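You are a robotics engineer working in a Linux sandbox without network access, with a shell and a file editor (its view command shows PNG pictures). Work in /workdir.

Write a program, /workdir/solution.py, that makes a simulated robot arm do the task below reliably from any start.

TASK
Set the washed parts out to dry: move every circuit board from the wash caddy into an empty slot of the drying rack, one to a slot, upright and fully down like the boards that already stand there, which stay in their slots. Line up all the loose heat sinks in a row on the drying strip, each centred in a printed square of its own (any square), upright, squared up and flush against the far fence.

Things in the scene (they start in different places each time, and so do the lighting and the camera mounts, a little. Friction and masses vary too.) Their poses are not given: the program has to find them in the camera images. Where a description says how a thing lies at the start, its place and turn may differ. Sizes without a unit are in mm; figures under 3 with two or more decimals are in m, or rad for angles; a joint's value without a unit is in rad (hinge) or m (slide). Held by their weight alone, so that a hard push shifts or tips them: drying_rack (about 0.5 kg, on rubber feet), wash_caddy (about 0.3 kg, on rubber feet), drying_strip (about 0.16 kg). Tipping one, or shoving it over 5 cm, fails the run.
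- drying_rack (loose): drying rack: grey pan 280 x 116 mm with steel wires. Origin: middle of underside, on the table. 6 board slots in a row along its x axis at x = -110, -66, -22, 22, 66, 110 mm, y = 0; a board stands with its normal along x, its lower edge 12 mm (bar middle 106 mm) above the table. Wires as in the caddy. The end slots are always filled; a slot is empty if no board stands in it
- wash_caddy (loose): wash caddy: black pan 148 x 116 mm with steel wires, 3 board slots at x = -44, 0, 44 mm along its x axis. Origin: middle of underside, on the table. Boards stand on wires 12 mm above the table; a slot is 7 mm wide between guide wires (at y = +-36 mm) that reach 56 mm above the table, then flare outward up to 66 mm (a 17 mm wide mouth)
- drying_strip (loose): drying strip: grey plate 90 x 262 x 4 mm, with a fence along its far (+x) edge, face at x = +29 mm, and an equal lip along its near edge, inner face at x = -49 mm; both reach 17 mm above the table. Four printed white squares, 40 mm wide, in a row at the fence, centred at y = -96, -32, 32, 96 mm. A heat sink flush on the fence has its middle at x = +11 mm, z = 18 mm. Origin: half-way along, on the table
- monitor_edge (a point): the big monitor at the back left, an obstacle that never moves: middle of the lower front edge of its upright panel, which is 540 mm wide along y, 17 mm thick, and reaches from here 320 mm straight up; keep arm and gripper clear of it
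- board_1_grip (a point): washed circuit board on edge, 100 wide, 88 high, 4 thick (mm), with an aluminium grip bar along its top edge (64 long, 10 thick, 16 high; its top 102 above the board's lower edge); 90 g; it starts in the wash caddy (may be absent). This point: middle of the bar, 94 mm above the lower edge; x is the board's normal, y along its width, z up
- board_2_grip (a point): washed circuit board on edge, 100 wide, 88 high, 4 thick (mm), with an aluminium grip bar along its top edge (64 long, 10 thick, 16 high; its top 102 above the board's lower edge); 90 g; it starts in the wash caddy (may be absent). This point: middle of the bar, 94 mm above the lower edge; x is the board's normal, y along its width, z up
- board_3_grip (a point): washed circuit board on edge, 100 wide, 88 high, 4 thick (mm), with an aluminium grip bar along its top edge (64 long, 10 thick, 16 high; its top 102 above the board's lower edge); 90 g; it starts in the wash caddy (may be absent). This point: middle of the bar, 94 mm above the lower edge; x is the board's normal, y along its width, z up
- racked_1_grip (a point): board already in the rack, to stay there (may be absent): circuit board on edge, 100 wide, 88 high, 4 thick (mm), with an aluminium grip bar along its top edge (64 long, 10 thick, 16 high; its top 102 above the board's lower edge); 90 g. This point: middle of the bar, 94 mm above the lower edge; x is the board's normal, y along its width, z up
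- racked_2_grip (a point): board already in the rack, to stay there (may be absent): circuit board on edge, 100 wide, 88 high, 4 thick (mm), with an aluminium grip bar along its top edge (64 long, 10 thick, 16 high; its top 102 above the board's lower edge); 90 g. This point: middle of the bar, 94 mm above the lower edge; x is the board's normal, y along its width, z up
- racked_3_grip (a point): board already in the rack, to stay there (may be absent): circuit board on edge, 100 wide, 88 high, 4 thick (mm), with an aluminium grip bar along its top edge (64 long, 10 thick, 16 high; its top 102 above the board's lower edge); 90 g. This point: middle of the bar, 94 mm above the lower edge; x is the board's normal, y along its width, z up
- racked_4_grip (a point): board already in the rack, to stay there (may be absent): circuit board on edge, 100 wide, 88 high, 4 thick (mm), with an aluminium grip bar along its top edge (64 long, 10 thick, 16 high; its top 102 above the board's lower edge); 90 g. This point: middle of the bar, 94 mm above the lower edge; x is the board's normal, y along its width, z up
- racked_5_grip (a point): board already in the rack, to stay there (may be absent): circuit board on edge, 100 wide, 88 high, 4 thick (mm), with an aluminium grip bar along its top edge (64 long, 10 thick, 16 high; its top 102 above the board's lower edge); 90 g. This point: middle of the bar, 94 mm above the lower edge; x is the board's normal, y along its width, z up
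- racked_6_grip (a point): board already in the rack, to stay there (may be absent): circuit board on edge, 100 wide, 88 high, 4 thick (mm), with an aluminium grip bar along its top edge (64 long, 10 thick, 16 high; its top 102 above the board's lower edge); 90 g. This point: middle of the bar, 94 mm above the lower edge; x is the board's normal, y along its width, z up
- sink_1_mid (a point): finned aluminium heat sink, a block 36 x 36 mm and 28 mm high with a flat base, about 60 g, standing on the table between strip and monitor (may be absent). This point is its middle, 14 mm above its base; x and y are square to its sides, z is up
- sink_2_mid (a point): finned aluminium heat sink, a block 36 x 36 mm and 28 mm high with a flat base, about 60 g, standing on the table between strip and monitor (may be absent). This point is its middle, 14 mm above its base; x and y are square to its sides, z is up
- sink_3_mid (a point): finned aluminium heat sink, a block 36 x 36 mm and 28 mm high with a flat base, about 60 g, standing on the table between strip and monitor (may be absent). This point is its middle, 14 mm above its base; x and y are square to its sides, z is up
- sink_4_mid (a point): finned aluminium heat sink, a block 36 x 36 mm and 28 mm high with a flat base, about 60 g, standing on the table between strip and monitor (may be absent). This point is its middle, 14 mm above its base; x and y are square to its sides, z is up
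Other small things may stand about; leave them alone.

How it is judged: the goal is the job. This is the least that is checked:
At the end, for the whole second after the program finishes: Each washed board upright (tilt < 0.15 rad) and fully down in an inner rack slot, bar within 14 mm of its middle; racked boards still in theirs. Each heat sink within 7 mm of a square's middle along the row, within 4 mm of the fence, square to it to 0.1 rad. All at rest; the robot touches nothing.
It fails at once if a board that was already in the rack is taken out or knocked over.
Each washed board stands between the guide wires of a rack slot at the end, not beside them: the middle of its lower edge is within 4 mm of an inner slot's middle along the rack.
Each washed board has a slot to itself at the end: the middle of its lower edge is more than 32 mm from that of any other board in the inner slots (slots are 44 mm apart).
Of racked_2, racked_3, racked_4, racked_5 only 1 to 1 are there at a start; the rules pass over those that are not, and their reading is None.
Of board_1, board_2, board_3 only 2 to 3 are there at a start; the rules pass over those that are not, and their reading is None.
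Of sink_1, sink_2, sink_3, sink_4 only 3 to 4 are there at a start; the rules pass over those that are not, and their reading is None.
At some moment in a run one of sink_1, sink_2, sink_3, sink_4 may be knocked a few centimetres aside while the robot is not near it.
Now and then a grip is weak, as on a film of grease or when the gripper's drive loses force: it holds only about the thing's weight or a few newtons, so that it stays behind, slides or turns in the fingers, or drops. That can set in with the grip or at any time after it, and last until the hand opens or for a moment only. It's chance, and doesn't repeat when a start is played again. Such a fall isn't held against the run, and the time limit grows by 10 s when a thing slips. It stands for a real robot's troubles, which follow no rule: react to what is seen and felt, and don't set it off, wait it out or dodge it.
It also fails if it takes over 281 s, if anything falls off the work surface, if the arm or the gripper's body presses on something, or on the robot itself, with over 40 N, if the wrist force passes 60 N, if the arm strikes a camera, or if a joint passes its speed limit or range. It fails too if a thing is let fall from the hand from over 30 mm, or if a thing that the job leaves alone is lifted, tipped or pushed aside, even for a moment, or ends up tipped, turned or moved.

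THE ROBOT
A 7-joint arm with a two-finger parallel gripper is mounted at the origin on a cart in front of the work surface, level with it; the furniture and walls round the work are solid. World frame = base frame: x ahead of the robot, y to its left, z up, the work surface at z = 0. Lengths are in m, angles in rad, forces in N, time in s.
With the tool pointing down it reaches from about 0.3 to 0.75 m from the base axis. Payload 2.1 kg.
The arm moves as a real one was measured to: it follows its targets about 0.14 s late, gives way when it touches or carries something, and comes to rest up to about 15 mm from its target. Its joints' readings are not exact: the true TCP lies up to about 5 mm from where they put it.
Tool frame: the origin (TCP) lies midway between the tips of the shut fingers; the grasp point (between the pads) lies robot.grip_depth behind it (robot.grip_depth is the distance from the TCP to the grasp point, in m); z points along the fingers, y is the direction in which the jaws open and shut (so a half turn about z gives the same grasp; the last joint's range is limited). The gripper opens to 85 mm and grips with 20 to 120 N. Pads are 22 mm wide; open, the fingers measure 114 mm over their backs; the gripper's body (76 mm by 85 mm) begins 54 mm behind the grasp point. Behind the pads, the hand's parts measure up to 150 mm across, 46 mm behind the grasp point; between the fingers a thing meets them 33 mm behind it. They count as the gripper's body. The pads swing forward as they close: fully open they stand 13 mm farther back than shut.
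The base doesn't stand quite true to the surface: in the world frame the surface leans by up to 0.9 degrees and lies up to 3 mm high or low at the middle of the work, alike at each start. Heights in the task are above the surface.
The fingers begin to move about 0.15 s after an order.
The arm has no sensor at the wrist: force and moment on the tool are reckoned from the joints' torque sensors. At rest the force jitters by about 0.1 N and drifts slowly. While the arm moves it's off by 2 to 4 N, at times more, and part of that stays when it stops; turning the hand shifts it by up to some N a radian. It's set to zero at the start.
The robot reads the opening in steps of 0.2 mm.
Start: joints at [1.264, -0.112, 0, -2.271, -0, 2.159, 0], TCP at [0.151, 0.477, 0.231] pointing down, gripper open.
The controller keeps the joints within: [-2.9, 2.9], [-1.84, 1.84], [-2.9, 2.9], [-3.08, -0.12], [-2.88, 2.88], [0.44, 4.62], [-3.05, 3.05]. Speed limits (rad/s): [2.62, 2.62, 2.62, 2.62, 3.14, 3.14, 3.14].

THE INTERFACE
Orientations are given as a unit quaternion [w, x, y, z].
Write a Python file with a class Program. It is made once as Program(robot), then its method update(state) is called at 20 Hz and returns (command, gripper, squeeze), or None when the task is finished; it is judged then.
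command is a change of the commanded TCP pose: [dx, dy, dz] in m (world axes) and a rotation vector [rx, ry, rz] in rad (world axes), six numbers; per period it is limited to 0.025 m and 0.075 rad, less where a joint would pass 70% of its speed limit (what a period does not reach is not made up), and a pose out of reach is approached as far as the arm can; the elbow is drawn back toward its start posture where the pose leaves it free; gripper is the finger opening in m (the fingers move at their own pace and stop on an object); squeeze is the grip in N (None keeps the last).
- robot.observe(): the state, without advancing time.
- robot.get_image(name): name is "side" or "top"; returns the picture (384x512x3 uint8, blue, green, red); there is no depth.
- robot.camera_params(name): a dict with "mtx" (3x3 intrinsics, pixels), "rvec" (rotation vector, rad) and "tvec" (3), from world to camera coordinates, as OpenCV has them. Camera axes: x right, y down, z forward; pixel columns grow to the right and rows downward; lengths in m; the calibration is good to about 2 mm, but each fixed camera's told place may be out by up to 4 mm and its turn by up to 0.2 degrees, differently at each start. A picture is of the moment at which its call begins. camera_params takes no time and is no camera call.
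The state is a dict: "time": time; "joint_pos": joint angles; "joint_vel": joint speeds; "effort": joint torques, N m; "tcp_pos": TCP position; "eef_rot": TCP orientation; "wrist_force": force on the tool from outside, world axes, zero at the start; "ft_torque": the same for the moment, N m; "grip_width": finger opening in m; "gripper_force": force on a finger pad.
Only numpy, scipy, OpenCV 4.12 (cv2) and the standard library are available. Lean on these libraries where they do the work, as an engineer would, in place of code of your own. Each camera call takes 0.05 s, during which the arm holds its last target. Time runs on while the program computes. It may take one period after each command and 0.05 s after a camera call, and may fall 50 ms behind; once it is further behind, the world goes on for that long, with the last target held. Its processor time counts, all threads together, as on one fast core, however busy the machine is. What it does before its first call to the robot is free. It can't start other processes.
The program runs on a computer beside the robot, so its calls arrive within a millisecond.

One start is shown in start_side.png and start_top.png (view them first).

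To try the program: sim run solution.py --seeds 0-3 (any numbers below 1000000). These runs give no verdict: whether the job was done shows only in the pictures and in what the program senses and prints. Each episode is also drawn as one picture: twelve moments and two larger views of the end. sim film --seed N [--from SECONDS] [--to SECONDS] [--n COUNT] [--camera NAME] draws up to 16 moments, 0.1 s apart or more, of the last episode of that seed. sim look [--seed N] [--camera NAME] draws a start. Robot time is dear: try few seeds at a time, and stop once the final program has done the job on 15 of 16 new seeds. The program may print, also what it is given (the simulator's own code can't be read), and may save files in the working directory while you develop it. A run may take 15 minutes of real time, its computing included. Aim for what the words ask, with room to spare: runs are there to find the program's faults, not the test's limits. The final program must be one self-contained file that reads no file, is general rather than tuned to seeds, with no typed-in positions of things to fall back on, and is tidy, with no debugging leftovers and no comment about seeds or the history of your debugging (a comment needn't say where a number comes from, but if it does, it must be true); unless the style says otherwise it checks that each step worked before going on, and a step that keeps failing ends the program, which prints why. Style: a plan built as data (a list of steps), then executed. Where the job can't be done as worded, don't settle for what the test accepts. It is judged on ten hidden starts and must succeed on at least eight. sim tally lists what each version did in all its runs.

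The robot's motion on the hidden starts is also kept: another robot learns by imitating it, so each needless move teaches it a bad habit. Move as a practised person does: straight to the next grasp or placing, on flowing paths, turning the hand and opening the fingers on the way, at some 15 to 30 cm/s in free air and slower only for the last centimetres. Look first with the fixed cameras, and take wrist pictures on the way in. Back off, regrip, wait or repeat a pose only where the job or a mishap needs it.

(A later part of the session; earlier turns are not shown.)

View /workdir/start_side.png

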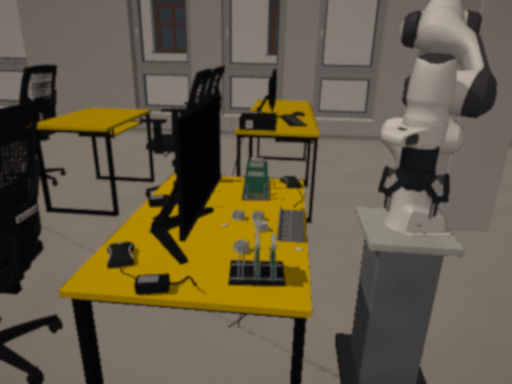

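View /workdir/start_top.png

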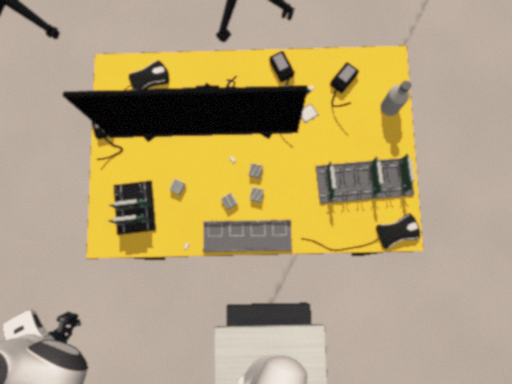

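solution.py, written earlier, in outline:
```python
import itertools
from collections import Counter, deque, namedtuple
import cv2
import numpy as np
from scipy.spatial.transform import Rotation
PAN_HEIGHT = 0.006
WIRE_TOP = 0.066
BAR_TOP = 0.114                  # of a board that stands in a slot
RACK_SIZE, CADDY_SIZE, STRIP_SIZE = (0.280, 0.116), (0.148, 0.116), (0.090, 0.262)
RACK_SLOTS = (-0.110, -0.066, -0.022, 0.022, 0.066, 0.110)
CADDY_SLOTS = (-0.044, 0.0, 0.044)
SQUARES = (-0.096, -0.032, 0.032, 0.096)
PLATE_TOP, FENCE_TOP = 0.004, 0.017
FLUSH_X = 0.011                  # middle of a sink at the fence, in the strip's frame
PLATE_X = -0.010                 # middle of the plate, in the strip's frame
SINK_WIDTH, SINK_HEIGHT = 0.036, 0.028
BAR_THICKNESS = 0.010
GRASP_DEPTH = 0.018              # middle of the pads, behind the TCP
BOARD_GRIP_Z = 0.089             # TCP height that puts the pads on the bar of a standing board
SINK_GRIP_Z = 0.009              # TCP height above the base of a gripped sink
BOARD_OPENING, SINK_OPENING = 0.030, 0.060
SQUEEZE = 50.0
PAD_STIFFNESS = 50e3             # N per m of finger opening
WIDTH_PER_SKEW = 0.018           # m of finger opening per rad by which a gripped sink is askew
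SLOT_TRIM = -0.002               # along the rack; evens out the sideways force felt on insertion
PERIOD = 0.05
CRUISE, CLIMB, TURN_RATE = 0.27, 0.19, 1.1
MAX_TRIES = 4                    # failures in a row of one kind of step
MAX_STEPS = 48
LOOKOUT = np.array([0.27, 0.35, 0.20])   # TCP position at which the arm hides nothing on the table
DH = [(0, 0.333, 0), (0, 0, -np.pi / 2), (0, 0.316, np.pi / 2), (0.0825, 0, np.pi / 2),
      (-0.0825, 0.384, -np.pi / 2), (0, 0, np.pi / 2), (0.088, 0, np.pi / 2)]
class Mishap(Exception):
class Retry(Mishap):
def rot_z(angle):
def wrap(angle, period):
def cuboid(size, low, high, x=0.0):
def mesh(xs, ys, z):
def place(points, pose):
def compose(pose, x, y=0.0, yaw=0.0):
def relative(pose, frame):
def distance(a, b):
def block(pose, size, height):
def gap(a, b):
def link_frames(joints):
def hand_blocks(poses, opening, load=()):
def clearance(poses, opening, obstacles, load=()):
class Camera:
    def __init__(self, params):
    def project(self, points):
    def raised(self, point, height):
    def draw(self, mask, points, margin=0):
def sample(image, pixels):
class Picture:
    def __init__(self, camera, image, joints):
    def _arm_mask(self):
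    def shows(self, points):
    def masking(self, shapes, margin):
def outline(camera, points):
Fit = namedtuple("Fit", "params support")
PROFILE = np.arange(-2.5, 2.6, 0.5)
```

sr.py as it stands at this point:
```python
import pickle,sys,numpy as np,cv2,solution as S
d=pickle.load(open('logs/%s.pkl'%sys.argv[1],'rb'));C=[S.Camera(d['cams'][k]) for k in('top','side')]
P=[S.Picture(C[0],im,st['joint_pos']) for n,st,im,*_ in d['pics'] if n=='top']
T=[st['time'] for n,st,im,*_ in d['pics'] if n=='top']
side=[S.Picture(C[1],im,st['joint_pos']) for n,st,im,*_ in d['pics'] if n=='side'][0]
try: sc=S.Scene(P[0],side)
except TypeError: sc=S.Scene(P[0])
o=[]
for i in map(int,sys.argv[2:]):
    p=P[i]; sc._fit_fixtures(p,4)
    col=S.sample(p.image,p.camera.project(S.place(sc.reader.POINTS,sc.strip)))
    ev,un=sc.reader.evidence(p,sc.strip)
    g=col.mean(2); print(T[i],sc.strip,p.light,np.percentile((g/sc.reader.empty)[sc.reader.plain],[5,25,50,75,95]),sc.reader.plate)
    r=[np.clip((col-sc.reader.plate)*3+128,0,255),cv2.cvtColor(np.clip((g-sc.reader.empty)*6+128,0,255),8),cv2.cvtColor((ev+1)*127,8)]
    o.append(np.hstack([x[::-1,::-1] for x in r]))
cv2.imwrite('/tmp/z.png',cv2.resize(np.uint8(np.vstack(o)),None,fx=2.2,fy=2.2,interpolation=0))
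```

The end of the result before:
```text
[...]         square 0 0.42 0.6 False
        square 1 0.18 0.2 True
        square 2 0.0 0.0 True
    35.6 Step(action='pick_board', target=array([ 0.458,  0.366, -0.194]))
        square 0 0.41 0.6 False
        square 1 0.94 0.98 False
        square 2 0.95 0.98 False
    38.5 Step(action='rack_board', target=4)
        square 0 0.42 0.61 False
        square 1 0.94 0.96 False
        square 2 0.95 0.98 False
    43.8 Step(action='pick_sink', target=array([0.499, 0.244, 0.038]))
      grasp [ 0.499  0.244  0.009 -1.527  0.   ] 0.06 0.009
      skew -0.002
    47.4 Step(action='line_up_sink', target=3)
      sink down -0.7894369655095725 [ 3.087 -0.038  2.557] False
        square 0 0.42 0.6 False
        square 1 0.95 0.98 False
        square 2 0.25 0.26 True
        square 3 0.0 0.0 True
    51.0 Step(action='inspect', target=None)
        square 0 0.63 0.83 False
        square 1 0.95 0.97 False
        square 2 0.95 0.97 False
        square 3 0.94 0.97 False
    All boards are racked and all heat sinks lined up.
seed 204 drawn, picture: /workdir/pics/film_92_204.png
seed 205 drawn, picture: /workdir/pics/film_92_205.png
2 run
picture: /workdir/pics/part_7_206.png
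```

```bash
cd /workdir && sed -i 's/sc.reader.plate/sc.reader.level/g' sr.py && python3 sr.py 38387 0 4 6 12 -1 && cp /tmp/z.png /tmp/z2.png; python3 - <<'E'
import cv2,numpy as np
i=cv2.imread('pics/film_92_204.png')
a=i[675+165:675+215,225:295];b=i[675+225:675+295,810:910]
cv2.imwrite('/tmp/z.png',np.hstack([cv2.resize(a,(840,600),interpolation=2),cv2.resize(b,(857,600),interpolation=2)]))
E
```

View /tmp/z2.png

View /tmp/z.png

View /workdir/pics/part_7_206.png

```text
0.0 [0.42952593 0.07287137 0.02593068] 203.5 [1. 1. 1. 1. 1.] 109.29492
8.4 [0.43175046 0.07434356 0.04729741] 206.0 [0.73301769 0.9922685  1.01301038 1.02978086 1.18867803] 109.29492
12.9 [0.43163354 0.0726202  0.05014058] 202.5 [0.50975813 0.85842133 0.98523498 1.00126922 1.04617336] 109.29492
24.1 [0.43316561 0.07308957 0.05257795] 205.0 [0.73083458 0.98439533 1.00377536 1.02081287 1.41419394] 109.29492
52.8 [0.43670516 0.07330749 0.02838062] 206.5 [0.95874926 1.00762379 1.02611554 1.16565478 1.55123532] 109.29492
```

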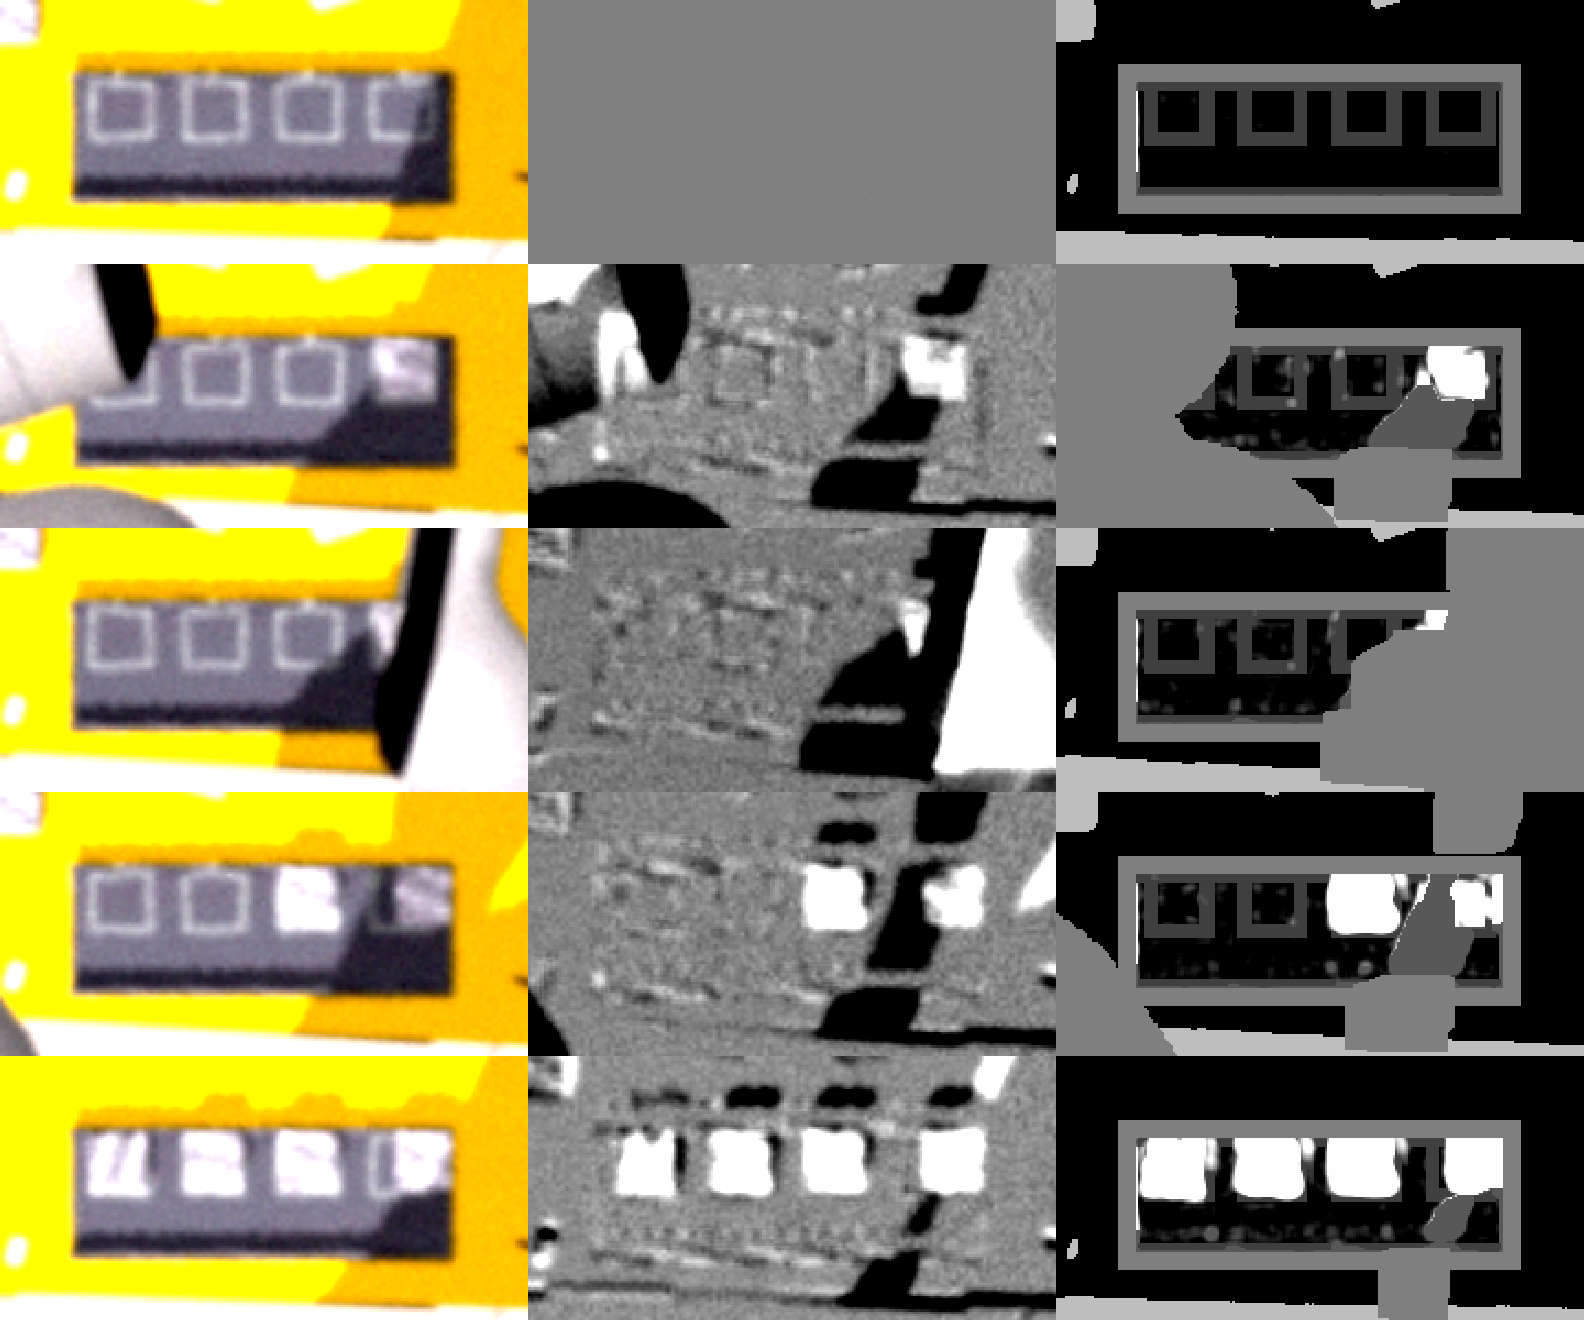

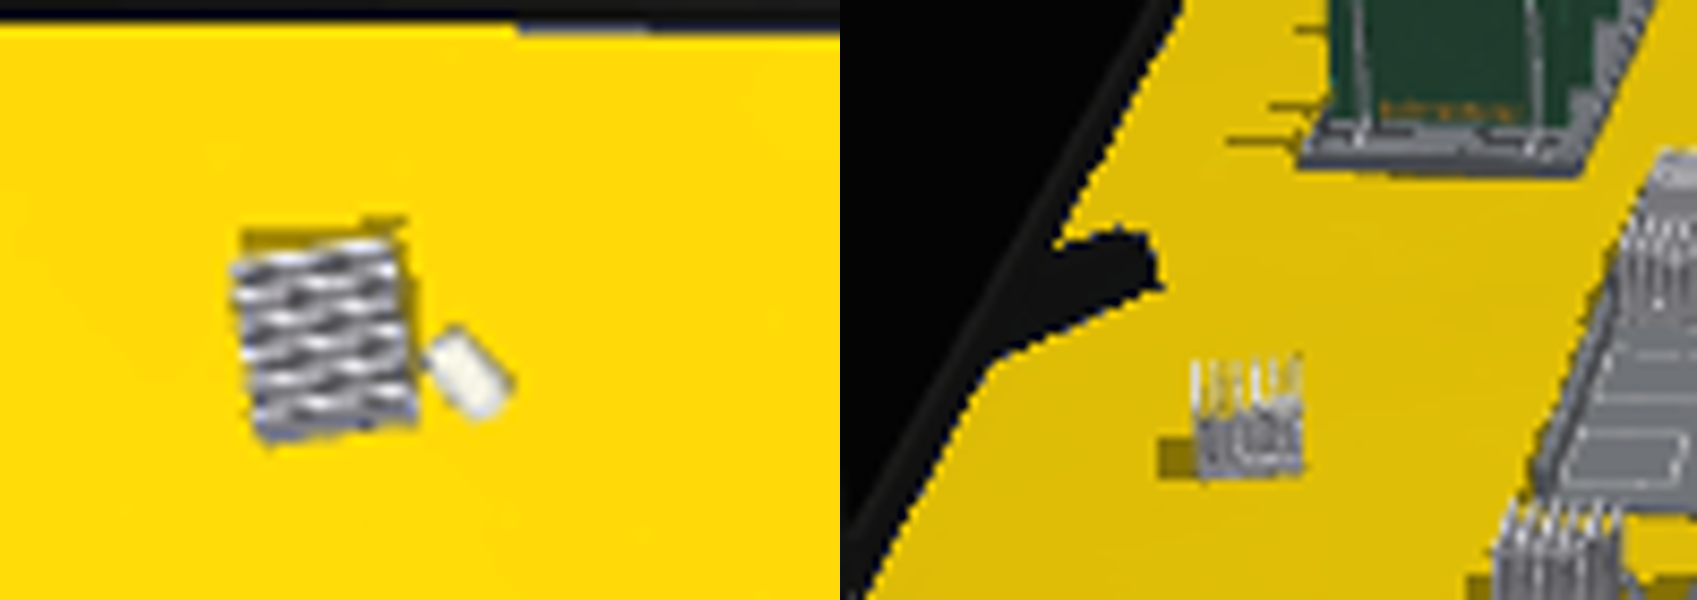

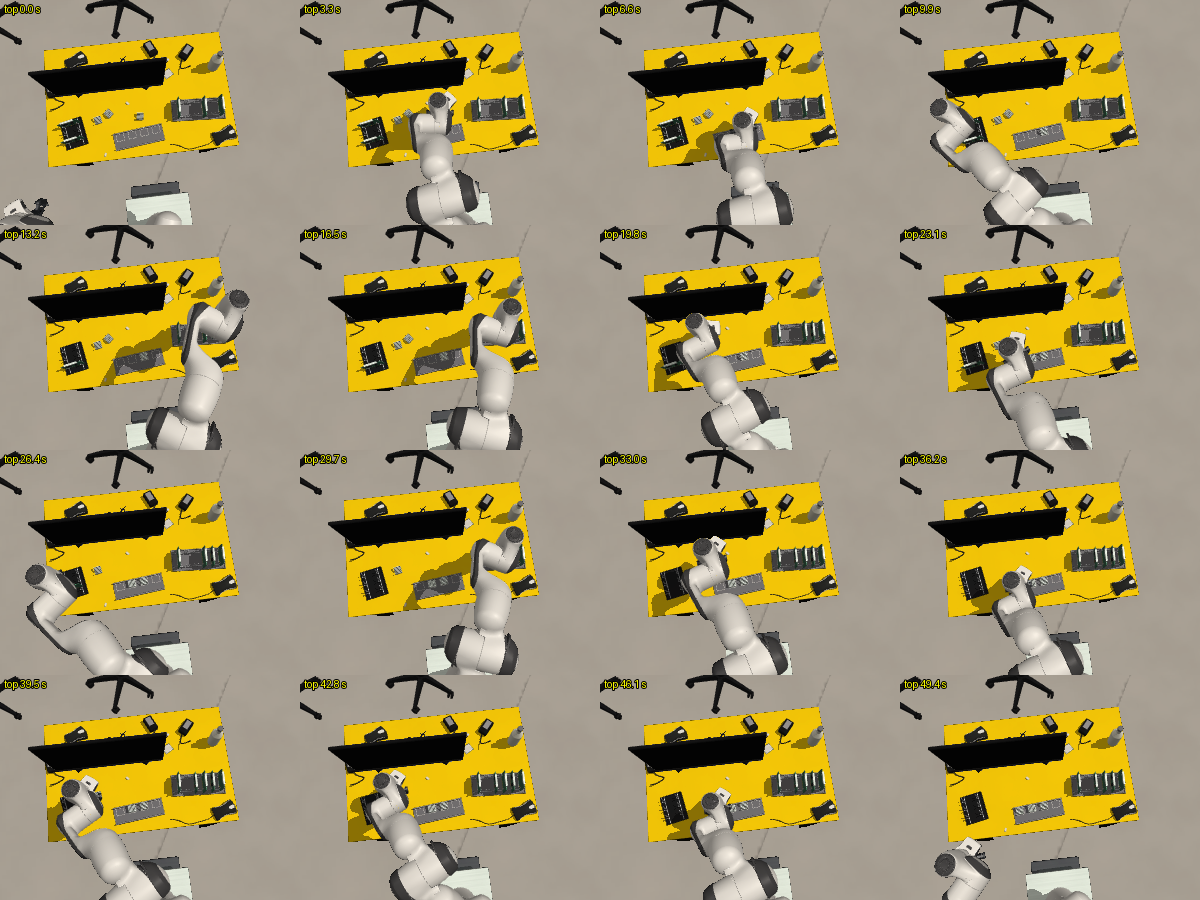

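```bash
cd /workdir && cat > mkset.py <<'E'
import pickle,glob,numpy as np,re
from solution import *
D=[]
for f in sorted(glob.glob('logs/[0-9]*.pkl'))+['/tmp/old115.pkl']:
    d=pickle.load(open(f,'rb'));cam=Camera(d['cams']['top'])
    if not any('sink down' in x for x in d['out']):continue
    P=[(Picture(cam,im,st['joint_pos']),st,k) for n,st,im,k,_ in d['pics'] if n=='top']
    s=Scene(P[0][0],Picture(Camera(d['cams']['side']),d['pics'][1][2],P[0][1]['joint_pos']));r=s.reader
    tops=np.mean([sample(P[0][0].image,cam.project(place(SINK_TOP,p))).mean((0,1)) for p in s.loose],0)
    empty=sample(P[0][0].image,cam.project(place(r.POINTS,s.strip)))
    for p,st,k in P[1:]:
        s._fit_fixtures(p,4)
        if (st['tcp_pos'][2]>.11 and st['tcp_pos'][0]>.3) or (abs(st['tcp_pos'][1]-.06)<.19 and st['tcp_pos'][2]>.04): continue
        lined=set();t=None
        for x in d['out'][:k]:
            if "'line_up_sink'" in x:t=int(x[-2])
            if 'sink down' in x:lined.add(t)
        v,u,_=r.read(p,s.strip,lined)
        ok=sorted(lined-set(v)-set(u))
        if ok:
            e,un=r.evidence(p,s.strip)
            mid=cam.raised(place(r.POINTS,s.strip),PLATE_TOP+SINK_HEIGHT/2);local=(mid-[*s.strip[:2],0])@rot_z(s.strip[2])
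            D.append(dict(id=f[-9:-4],t=st['time'],ok=ok,e=e,un=un,local=local,col=sample(p.image,cam.project(place(r.POINTS,s.strip))),empty=empty,hue=r.hue,tops=tops,level=r.level,outside=r.outside,marked=r.marked))
pickle.dump(D,open('/tmp/set.pkl','wb'));print(len(D),sum(len(x['ok']) for x in D))
E
python3 mkset.py; cat > est.py <<'E'
import pickle,numpy as np,cv2
from solution import SQUARES
D=pickle.load(open('/tmp/set.pkl','rb'))
offs=np.arange(-.024,.0241,.0005)
def est(F,d,i,half=.018,fl=.008):
    L=d['local'];rows=abs(L[:,120,0]-.009)<.012
    prof=F[rows].mean(0);y=L[rows].mean(0)[:,1]-SQUARES[i]
    u=abs(y[None]-offs[:,None]);ins=np.clip((half-u)/.0015+.5,0,1);out=np.clip((half+fl-u)/.0015+.5,0,1)-ins
    s=ins@prof/ins.sum(1)-out@prof/out.sum(1)
    return offs[s.argmax()]*1e3,s.max()-s[abs(offs)<.004].max(),s.max()
R=[]
for d in D:
    g=d['col'].mean(2);ge=d['empty'].mean(2);on=d['outside']<-.004
    tint=d['col']-g[...,None]*d['hue'];dirn=d['tops']/d['tops'].mean()-d['hue'][63,120];n=np.linalg.norm(dirn);dirn/=n
    f2=(tint@dirn)*on
    f3=np.clip(g-ge,0,10)*on
    ev=np.where(on,d['e'],-.5)
    r=[[est(F,d,i) for F in (ev,f2,f3)] for i in d['ok']]
    print(d['id'],'%4.1f'%d['t'],'%.2f %4.0f'%(n,d['tops'].mean()-d['level']),' | '.join('%d: '%i+' '.join('%5.1f'%a[0] for a in x)+' (%.2f)'%x[0][1] for i,x in zip(d['ok'],r)))
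    R+=[[a[0] for a in x] for i,x in zip(d['ok'],r) if not(d['id']=='38387' and i==0)]
print(np.percentile(np.abs(R),[50,90,97,100],axis=0))
E
python3 est.py
```

```text
132 236
04244  9.3 0.02   22 0:   0.0   1.0   0.5 (0.00)
04244 14.7 0.02   22 0:  -0.5   1.0   0.5 (0.00)
04244 23.4 0.02   22 0:   0.0   1.0   0.5 (0.00) | 1:  -3.5   0.5  -3.5 (0.00)
04244 28.4 0.02   22 1:  -2.0   2.0  -2.0 (0.00)
04244 34.3 0.02   22 0:  -1.0  -0.5  -0.5 (0.00)
04244 39.4 0.02   22 0:  -1.0   0.5   1.0 (0.00) | 1:  -3.5  -1.5  -1.0 (0.00)
04244 41.5 0.02   22 0:   0.0   1.0   0.5 (0.00) | 1:  -0.5  -0.5  -1.0 (0.00) | 2:   3.5  -2.0   0.5 (0.00) | 3:  -2.0   3.0  -1.0 (0.00)
07206  9.5 0.06  -25 1:   5.0   1.0 -24.0 (0.03)
07206 14.7 0.06  -25 1:   5.0   0.5 -24.0 (0.03)
07206 25.1 0.06  -25 1:   5.0   1.0 -24.0 (0.03)
07222 10.8 0.03   16 0: -12.0  -0.5   4.0 (0.08)
07222 25.7 0.03   16 0:   5.0  -0.5   3.5 (0.03)
07222 35.2 0.03   16 0:   5.5   0.0   4.0 (0.15) | 1:  -0.5   2.5  -0.5 (0.00)
07222 36.6 0.03   16 0:   5.5  -0.5 -12.0 (0.14) | 1:  -0.5   1.0  -1.5 (0.00)
07222 38.1 0.03   16 0:   5.5  -0.5 -12.0 (0.14) | 1:  -0.5  -0.5  -2.0 (0.00)
10300 10.8 0.02   21 0:   5.5   5.5  -1.5 (0.05)
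10300 16.2 0.02   21 0:   5.5   0.5   0.0 (0.05)
10300 25.1 0.02   21 0:   4.0   2.5  -1.5 (0.02) | 1:   6.5   3.5   1.5 (0.18)
10300 28.2 0.02   21 0:   5.5   3.0  -1.5 (0.04) | 1:   6.5   2.5   1.5 (0.19)
10300 33.3 0.02   21 0:   6.5   7.0   0.0 (0.08) | 1:   8.5   4.0   1.5 (0.33)
10300 46.7 0.02   21 0:   6.5   1.5   0.0 (0.07) | 1:   6.0   1.5   3.0 (0.13) | 2:   2.5   3.5   2.5 (0.00) | 3:   0.0  -3.5   1.0 (0.00)
22523 10.7 0.02   19 0:   4.0   1.0   2.0 (0.02)
22523 15.7 0.02   19 0:   4.0  -0.5   2.5 (0.02)
22523 25.7 0.02   19 0:   4.0   0.0   2.0 (0.03) | 1:   5.0   1.0   1.0 (0.02)
22523 30.6 0.02   19 0:   5.5  -0.5   2.0 (0.05) | 1:   5.5  -0.5   1.5 (0.06)
22523 44.4 0.02   19 0:   5.5   0.0   1.0 (0.02)
22523 46.5 0.02   19 0:   4.0   1.0   1.0 (0.00) | 1:   5.5  -0.5   4.0 (0.02) | 2:   4.0  -0.5   2.5 (0.00) | 3:   0.0  -1.5   1.0 (0.00)
25412 17.5 0.01   23 0:  11.5   1.0   0.0 (0.29)
25412 20.5 0.01   23 0:  11.5   1.5   1.0 (0.26)
25412 22.6 0.01   23 0:  11.5   1.0   1.0 (0.35)
25412 36.0 0.01   23 0:  11.5   1.0   1.0 (0.35) | 1:  -3.0   0.5  -1.5 (0.00)
25412 43.4 0.01   23 0:  11.5   1.0   1.0 (0.32) | 1:  -3.0   1.0  -1.5 (0.00)
25412 48.5 0.01   23 0:  10.5   1.0  -0.5 (0.63) | 1:  -8.0   1.0  -0.5 (0.27)
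25412 50.6 0.01   23 0:  11.5   1.0   1.0 (0.61) | 1:  -5.5   2.5  -0.5 (0.05) | 3:  -0.5   3.5   1.0 (0.00)
31420  9.5 0.02    2 1:   0.5  -1.5   2.5 (0.00)
31420 14.9 0.02    2 1:   0.5  -4.5   2.5 (0.00)
31420 24.7 0.02    2 1:   1.0  -1.0   2.5 (0.00) | 2:  -1.0  -4.0   0.5 (0.00)
31420 27.8 0.02    2 1:   1.0  -3.5   2.5 (0.00) | 2:  -1.0  -1.0   0.5 (0.00)
31420 33.2 0.02    2 1:   1.0  -1.0   2.5 (0.00) | 2:  -1.0  -4.0   0.5 (0.00)
31420 42.9 0.02    2 2:   0.5  -0.5   5.0 (0.00) | 3: -11.0 -15.0   0.5 (0.29)
31420 51.4 0.02    2 1:   1.0  -2.0   2.5 (0.00) | 2:  -2.5  -4.0   8.0 (0.00) | 3:  -0.5 -13.5   0.5 (0.00)
31420 59.5 0.02    2 1:  -5.0  -1.0   1.0 (0.01) | 2: -11.0  -7.0   0.5 (0.03) | 3:   7.5 -10.0   2.0 (0.26)
35921  9.2 0.06  -34 0:  10.0   4.0  -9.5 (0.25)
35921 19.6 0.06  -34 0:  11.5   5.5 -21.0 (0.37)
35921 20.9 0.06  -34 0:  11.5   4.0 -22.0 (0.36)
35921 22.1 0.06  -34 0:  11.5   4.0 -21.5 (0.36)
35921 23.4 0.06  -34 0:  11.5   4.0 -21.0 (0.31)
38387  9.7 0.02   40 0:  -0.5  -2.0  -5.0 (0.00)
38387 15.2 0.02   40 0: -12.5 -12.5 -12.5 (0.92)
38387 24.1 0.02   40 0: -12.0 -12.5 -12.5 (0.89) | 1:   8.5   2.5   5.0 (0.33)
38387 29.2 0.02   40 0: -12.0 -12.5 -12.5 (0.88) | 1:   8.5   2.5   1.5 (0.29)
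38387 35.5 0.02   40 0: -12.5 -12.5 -13.5 (0.96)
38387 38.2 0.02   40 0: -12.5 -12.5 -12.5 (0.94) | 1:   8.0   2.5   2.5 (0.30) | 2:   9.5  -3.5  -0.5 (0.35)
38387 43.5 0.02   40 0: -12.5 -12.5 -12.5 (0.92) | 1:   8.0   2.5   2.5 (0.29) | 2:   8.0   0.5   1.0 (0.32)
38387 50.8 0.02   40 0: -12.5 -12.5 -13.5 (0.97) | 1:   8.0   2.5   5.0 (0.27)
38387 52.8 0.02   40 0:  -9.5 -12.5 -12.0 (0.51) | 1:   9.0   1.0   1.0 (0.23) | 2:   7.5  -1.0  -0.5 (0.18) | 3:  -9.5  -0.5   1.0 (0.20)
45631  9.5 0.02    2 0:   3.0   4.5 -12.0 (0.00)
45631 15.0 0.02    2 0:   1.5   6.0   2.5 (0.00)
45631 24.0 0.02    2 0:   5.5   8.5 -12.0 (0.05) | 1:  -0.5   2.5   1.0 (0.00)
45631 29.0 0.02    2 0:   7.0   7.0 -12.0 (0.07) | 1:   0.0   4.0   1.0 (0.00)
45631 35.2 0.02    2 0:   5.5   5.5   6.0 (0.08)
45631 37.9 0.02    2 0:   5.5   7.0   7.0 (0.07) | 1:  -3.0   4.0   0.0 (0.00) | 2:   4.0   3.0   4.0 (0.01)
45631 43.0 0.02    2 0:   8.5  10.0  11.5 (0.26) | 1:   0.5   2.5   0.0 (0.00) | 2:  10.0   5.5  15.5 (0.10)
45631 49.7 0.02    2 0:   1.5   5.5   4.5 (0.00) | 1:  -1.5   2.5   2.5 (0.00)
45631 51.9 0.02    2 0:   1.5   4.5   1.5 (0.00) | 1:   0.0   4.0   1.0 (0.00) | 2:   4.0   2.5   3.5 (0.01) | 3:  -1.5  -5.0  -1.0 (0.00)
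63322  9.7 0.04   14 0:  -1.0   0.0  -1.5 (0.00)
63322 23.3 0.04   14 0:  -1.0   1.5  -2.0 (0.00) | 1:  -1.5  -3.0  -1.5 (0.00)
63322 28.5 0.04   14 1:  -1.5  -1.5  -0.5 (0.00)
63322 35.0 0.04   14 0:  -4.5   0.0  -4.0 (0.00)
63322 37.1 0.04   14 0:  -0.5   1.5  -1.5 (0.00) | 3:  -1.5  -2.0  -0.5 (0.00)
63322 42.2 0.04   14 3:  -1.5  -0.5  -0.5 (0.00)
63322 44.7 0.04   14 0:  -0.5   0.0  -1.5 (0.00) | 1:  -3.0  -3.0  -3.0 (0.00) | 3:  -1.5  -0.5  -0.5 (0.00)
64296 17.3 0.03  -10 0:  10.0  -0.5  -2.5 (0.02)
64296 28.1 0.03  -10 0:   4.0   0.0  -2.0 (0.01)
64296 31.2 0.03  -10 0:   4.0  -1.5  -2.5 (0.01) | 2:  -1.0  -0.5  -1.0 (0.00)
64296 36.3 0.03  -10 2:  -0.5  -0.5  -1.0 (0.00)
64296 42.3 0.03  -10 0:   1.0  -1.5  -3.5 (0.00)
64296 44.4 0.03  -10 0:   1.0  -0.5  -2.5 (0.00) | 2:   0.5  -0.5  -8.0 (0.00) | 3:  -6.5  -2.0  -1.0 (0.03)
64483  9.2 0.04    9 0:  -1.0  -0.5  -0.5 (0.00)
64483 23.6 0.04    9 0:   0.0   0.5  -0.5 (0.00) | 1:  -6.0  -1.5  -2.0 (0.07)
64483 28.5 0.04    9 1:   1.0  -0.5  -1.5 (0.00)
64483 34.9 0.04    9 0:  -1.0   0.0  -1.5 (0.00)
64483 37.7 0.04    9 0:  -1.0   1.0  -0.5 (0.00) | 1:  -6.5  -0.5  -0.5 (0.09) | 2:  -2.0  -0.5   0.5 (0.00)
64483 42.6 0.04    9 2:  -0.5   1.0   0.5 (0.00)
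64483 48.5 0.04    9 0:  -1.0   0.0  -0.5 (0.00) | 1:  -6.5  -1.0  -0.5 (0.12)
64483 50.6 0.04    9 0:  -0.5   2.5  -0.5 (0.00) | 1:  -6.0  -0.5  -0.5 (0.06) | 2:  -0.5   0.5   1.0 (0.00) | 3:  -1.5   0.0  -1.0 (0.00)
70639 17.8 0.03  -28 1:  -4.0  -0.5   1.0 (0.00)
70639 23.1 0.03  -28 1:  11.0   0.0   1.0 (0.28)
70639 32.1 0.03  -28 1:  -4.5  -0.5   0.5 (0.01) | 2:  -0.5  -0.5   0.5 (0.00)
70639 45.1 0.03  -28 1:  -5.5  -0.5   0.0 (0.03) | 2:  -0.5  -0.5   2.0 (0.00) | 3:  -8.0   2.5   1.0 (0.08)
78498  9.4 0.01  -27 1:  -0.5   2.5 -13.5 (0.00)
78498 14.6 0.01  -27 1:  -0.5   1.0 -24.0 (0.00)
78498 23.7 0.01  -27 1:  -3.5 -19.0  20.5 (0.00) | 2:  -8.0  -4.0 -24.0 (0.13)
78498 28.8 0.01  -27 1:   2.0   3.5  20.5 (0.00) | 2:  -6.5  -4.5 -24.0 (0.11)
78498 35.5 0.01  -27 1:  -2.5  -2.5  22.0 (0.00)
78498 37.9 0.01  -27 1:  -2.0   4.0  20.5 (0.00) | 2:  -6.5  10.0 -23.5 (0.11) | 3:  -8.0 -10.0  16.0 (0.05)
79093 17.2 0.01   12 1:  -4.0  -8.0  -2.0 (0.00)
79093 31.6 0.01   12 1:  -5.0  -8.5  -2.5 (0.03) | 2:  -4.5  -6.5  -2.0 (0.00)
79093 43.1 0.01   12 1:  -5.0  -9.5  -2.5 (0.02)
79093 52.1 0.01   12 1:  -6.0  -8.0  -2.5 (0.06) | 3:  -1.5  -8.5  -1.0 (0.00)
79093 59.3 0.01   12 1:  -5.0  -8.0  -2.5 (0.04) | 2:  -4.0  -8.0  -2.5 (0.00) | 3:  -4.0  -8.5  -1.0 (0.00)
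81998  9.2 0.05   26 0:   7.0   4.0   1.5 (0.03)
81998 14.8 0.05   26 0:   7.0   4.0   1.5 (0.02)
81998 23.6 0.05   26 0:  -2.0   4.0   1.5 (0.00) | 1:   5.5   5.0   2.5 (0.04)
81998 28.9 0.05   26 0:  -1.5   5.5   1.5 (0.00) | 1:   6.5   5.0   3.5 (0.05)
81998 35.1 0.05   26 0:   2.0   0.0   1.5 (0.00)
81998 37.9 0.05   26 0:   1.0   0.0   1.5 (0.00) | 1:   3.5   4.0   3.0 (0.00) | 2:   3.5   2.5   2.5 (0.00)
81998 43.2 0.05   26 0:   0.0   1.0   1.5 (0.00) | 1:   3.5   4.0   3.0 (0.00) | 2:   3.5   2.5   2.5 (0.00)
81998 49.6 0.05   26 0:  -1.5   2.5   1.5 (0.00) | 1:   4.0   4.0   2.5 (0.00)
81998 51.7 0.05   26 0:   0.0   1.0   1.5 (0.00) | 1:   5.0   5.0   4.0 (0.00) | 2:  -0.5   3.5   2.5 (0.00) | 3:  -0.5  -0.5   2.0 (0.00)
93536  9.7 0.01    7 0:   1.0  24.0  -1.5 (0.00)
93536 15.2 0.01    7 0:   0.0  24.0  -2.5 (0.00)
93536 24.5 0.01    7 0:   1.0  24.0  -1.5 (0.00) | 1:   0.0 -24.0  -1.0 (0.00)
93536 27.4 0.01    7 0:   1.0  24.0  -1.5 (0.00) | 1:   0.0 -24.0   0.0 (0.00)
93536 32.7 0.01    7 0:   0.0  24.0  -1.5 (0.00) | 1:   0.5 -24.0   0.0 (0.00)
93536 38.7 0.01    7 0:  -0.5 -24.0  -1.5 (0.00)
93536 41.9 0.01    7 0:   1.0  24.0  -1.5 (0.00) | 1:   3.0 -24.0   0.5 (0.00)
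93536 47.2 0.01    7 0:   0.5  24.0  -1.5 (0.00) | 1:   3.0 -24.0   0.0 (0.00)
93536 52.9 0.01    7 0:   0.0 -24.0  -4.5 (0.00)
93536 58.2 0.01    7 0:   1.0  24.0  -1.5 (0.00) | 1:  -3.0 -24.0  -3.5 (0.00)
93536 60.4 0.01    7 0:   1.5  24.0  -1.0 (0.00) | 1:  -2.5 -24.0  -3.0 (0.00) | 2:   3.0 -24.0   1.5 (0.00) | 3:  -1.5 -24.0  -1.5 (0.00)
99348  9.5 0.03   21 0:   0.0   0.5  -0.5 (0.00)
99348 14.8 0.03   21 0:  -0.5   0.5   0.5 (0.00)
99348 23.2 0.03   21 0:   0.5   2.0   1.0 (0.00) | 1:   2.0   0.5   1.5 (0.00)
99348 28.5 0.03   21 0:   0.5   2.5  -0.5 (0.00) | 1:   3.5   0.5   2.0 (0.00)
99348 34.5 0.03   21 0:   2.0   1.0   0.5 (0.00) | 1:   0.5   0.5   2.5 (0.00)
99348 36.7 0.03   21 0:   0.5   3.0   0.5 (0.00) | 1:   2.0   3.0   2.0 (0.00) | 3:  -1.0  -1.0   2.0 (0.00)
ld115  9.5 0.02    2 1:   1.0   0.0   3.5 (0.00)
ld115 14.9 0.02    2 1:   1.0  -0.5   3.5 (0.00)
ld115 24.7 0.02    2 1:   1.0  -1.0   2.5 (0.00) | 2:   0.5  -4.0   0.5 (0.00)
ld115 30.2 0.02    2 1:   1.0  -2.0   2.5 (0.00) | 2:   0.5  -2.5   0.5 (0.00)
ld115 40.3 0.02    2 2:   0.5   0.5   5.0 (0.00) | 3:  -9.5 -16.5  -1.5 (0.27)
[[ 3.    2.5   1.5 ]
 [ 8.5  14.1  11.7 ]
 [11.5  24.   22.33]
 [12.   24.   24.  ]]
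```

```bash
cd /workdir && cat > est2.py <<'E'
import pickle,numpy as np,cv2,itertools
from solution import SQUARES
D=pickle.load(open('/tmp/set.pkl','rb'))
offs=np.arange(-.024,.0241,.001)
def prep(d):
    g=d['col'].mean(2);ge=d['empty'].mean(2);plain=(d['outside']<-.01)&~d['marked']
    gains=g/ge;ex=np.median(np.r_[gains[plain&(abs(gains-1)<.05)],1.]);col=d['col']/ex;g=g/ex
    d['tint']=col-g[...,None]*d['hue'];d['g']=g;d['ge']=ge
    d['tint0']=d['empty']-ge[...,None]*d['hue']
for d in D:prep(d)
def est(d,y0,wt=1,wb=1,we=0,half=.018,fl=.010,edge=.007,sub=0,b=3):
    L=d['local'];rows=abs(L[:,120,0]-.008)<.011;y=L[rows].mean(0)[:,1]-y0
    on=d['outside'][63]<-edge
    tint=(d['tint']-sub*d['tint0'])[rows].mean(0);ch=(d['g']-d['ge'])[rows];core=abs(y)<.008
    t=tint[core].mean(0);n=np.linalg.norm(t)
    ft=np.clip(tint@t/n/n,0,1)*min(1,(n/2.5)**2)
    fb=np.clip(ch/10,0,1).mean(0);fb=np.minimum(fb,fb[core].mean())
    fe=(d['e'][rows].mean(0)+1)/2
    prof=wt*ft+wb*fb+we*fe;prof=(prof-prof[core].mean()/2)*on
    u=abs(y[None]-offs[:,None]);ins=np.clip((half-u)/.0015+.5,0,1)
    s=ins@prof*1.5/prof[core].mean()/2   # mm of sink explained
    return offs[s.argmax()]*1e3,s.max()-s[abs(offs)<.0041].max()
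def run(show=0,**k):
    N=[];P=[];T=[]
    for d in D:
        for i in d['ok']:
            r=est(d,SQUARES[i],**k)
            if d['id']=='38387' and i==0 and d['t']>12:T.append(r);continue
            if d['id']=='31420' and i==2 and d['t']>40:continue
            N.append(r)
            if show and r[1]>1:print(d['id'],round(d['t']),i,np.round(r,1))
            P+=[est(d,SQUARES[i]+s,**k) for s in(-.010,.010)]
    N,P,T=map(np.array,(N,P,T))
    print(k,'err',np.percentile(abs(N[:,0]),[50,90,97,100]).round(1),'margin',np.percentile(N[:,1],[90,97,99,100]).round(1),'10mm',np.percentile(P[:,1],[5,15,50]).round(1),'true',T[:,1].min().round(1))
if __name__=='__main__':
  for wt,wb,we in((1,0,0),(0,1,0),(0,0,1),(1,1,0),(1,2,0),(1,1,.5),(1,1,1),(1,2,1)):
    for sub in(0,1): run(wt=wt,wb=wb,we=we,sub=sub)
  run(1,wt=1,wb=1,we=.5)
E
python3 est2.py 2>&1 | grep -v Warn
```

```text
  s=ins@prof*1.5/prof[core].mean()/2   # mm of sink explained
{'wt': 1, 'wb': 0, 'we': 0, 'sub': 0} err [ 1.  4.  4. 11.] margin [0.  0.  0.3 0.6] 10mm [0.7 1.7 3.2] true 3.2
{'wt': 1, 'wb': 0, 'we': 0, 'sub': 1} err [ 1.  2.  4. 16.] margin [0.  0.  0.  2.6] 10mm [1.5 2.3 3.8] true 3.5
{'wt': 0, 'wb': 1, 'we': 0, 'sub': 0} err [ 2.  5. 24. 24.] margin [nan nan nan nan] 10mm [nan nan nan] true 4.0
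{'wt': 0, 'wb': 1, 'we': 0, 'sub': 1} err [ 2.  5. 24. 24.] margin [nan nan nan nan] 10mm [nan nan nan] true 4.0
{'wt': 0, 'wb': 0, 'we': 1, 'sub': 0} err [ 1.  4.  9. 14.] margin [0.  0.3 0.5 0.9] 10mm [0.  0.5 2.3] true 2.8
{'wt': 0, 'wb': 0, 'we': 1, 'sub': 1} err [ 1.  4.  9. 14.] margin [0.  0.3 0.5 0.9] 10mm [0.  0.5 2.3] true 2.8
{'wt': 1, 'wb': 1, 'we': 0, 'sub': 0} err [ 1.  3.  4. 11.] margin [0.  0.  0.2 0.6] 10mm [0.7 1.5 3.4] true 3.5
{'wt': 1, 'wb': 1, 'we': 0, 'sub': 1} err [ 1.  3.  4. 16.] margin [0.  0.  0.  2.6] 10mm [1.  2.  3.7] true 3.6
{'wt': 1, 'wb': 2, 'we': 0, 'sub': 0} err [ 1.  3.  4. 11.] margin [0.  0.  0.3 0.6] 10mm [0.6 1.4 3.4] true 3.6
{'wt': 1, 'wb': 2, 'we': 0, 'sub': 1} err [ 1.  3.  4. 16.] margin [0.  0.  0.  2.6] 10mm [0.8 1.7 3.6] true 3.7
{'wt': 1, 'wb': 1, 'we': 0.5, 'sub': 0} err [1. 3. 4. 6.] margin [0.  0.  0.  0.2] 10mm [0.6 1.5 3.2] true 3.3
{'wt': 1, 'wb': 1, 'we': 0.5, 'sub': 1} err [ 1.  3.  4. 17.] margin [0.  0.  0.  0.1] 10mm [0.9 1.8 3.4] true 3.4
{'wt': 1, 'wb': 1, 'we': 1, 'sub': 0} err [1. 3. 4. 6.] margin [0.  0.  0.  0.1] 10mm [0.6 1.4 3. ] true 3.2
{'wt': 1, 'wb': 1, 'we': 1, 'sub': 1} err [1. 3. 4. 5.] margin [0.  0.  0.  0.1] 10mm [0.8 1.7 3.2] true 3.3
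{'wt': 1, 'wb': 2, 'we': 1, 'sub': 0} err [1. 3. 4. 7.] margin [0.  0.  0.1 0.3] 10mm [0.6 1.4 3.2] true 3.4
{'wt': 1, 'wb': 2, 'we': 1, 'sub': 1} err [1. 3. 4. 5.] margin [0.  0.  0.  0.1] 10mm [0.7 1.5 3.4] true 3.5
{'wt': 1, 'wb': 1, 'we': 0.5} err [1. 3. 4. 6.] margin [0.  0.  0.  0.2] 10mm [0.6 1.5 3.2] true 3.3
```

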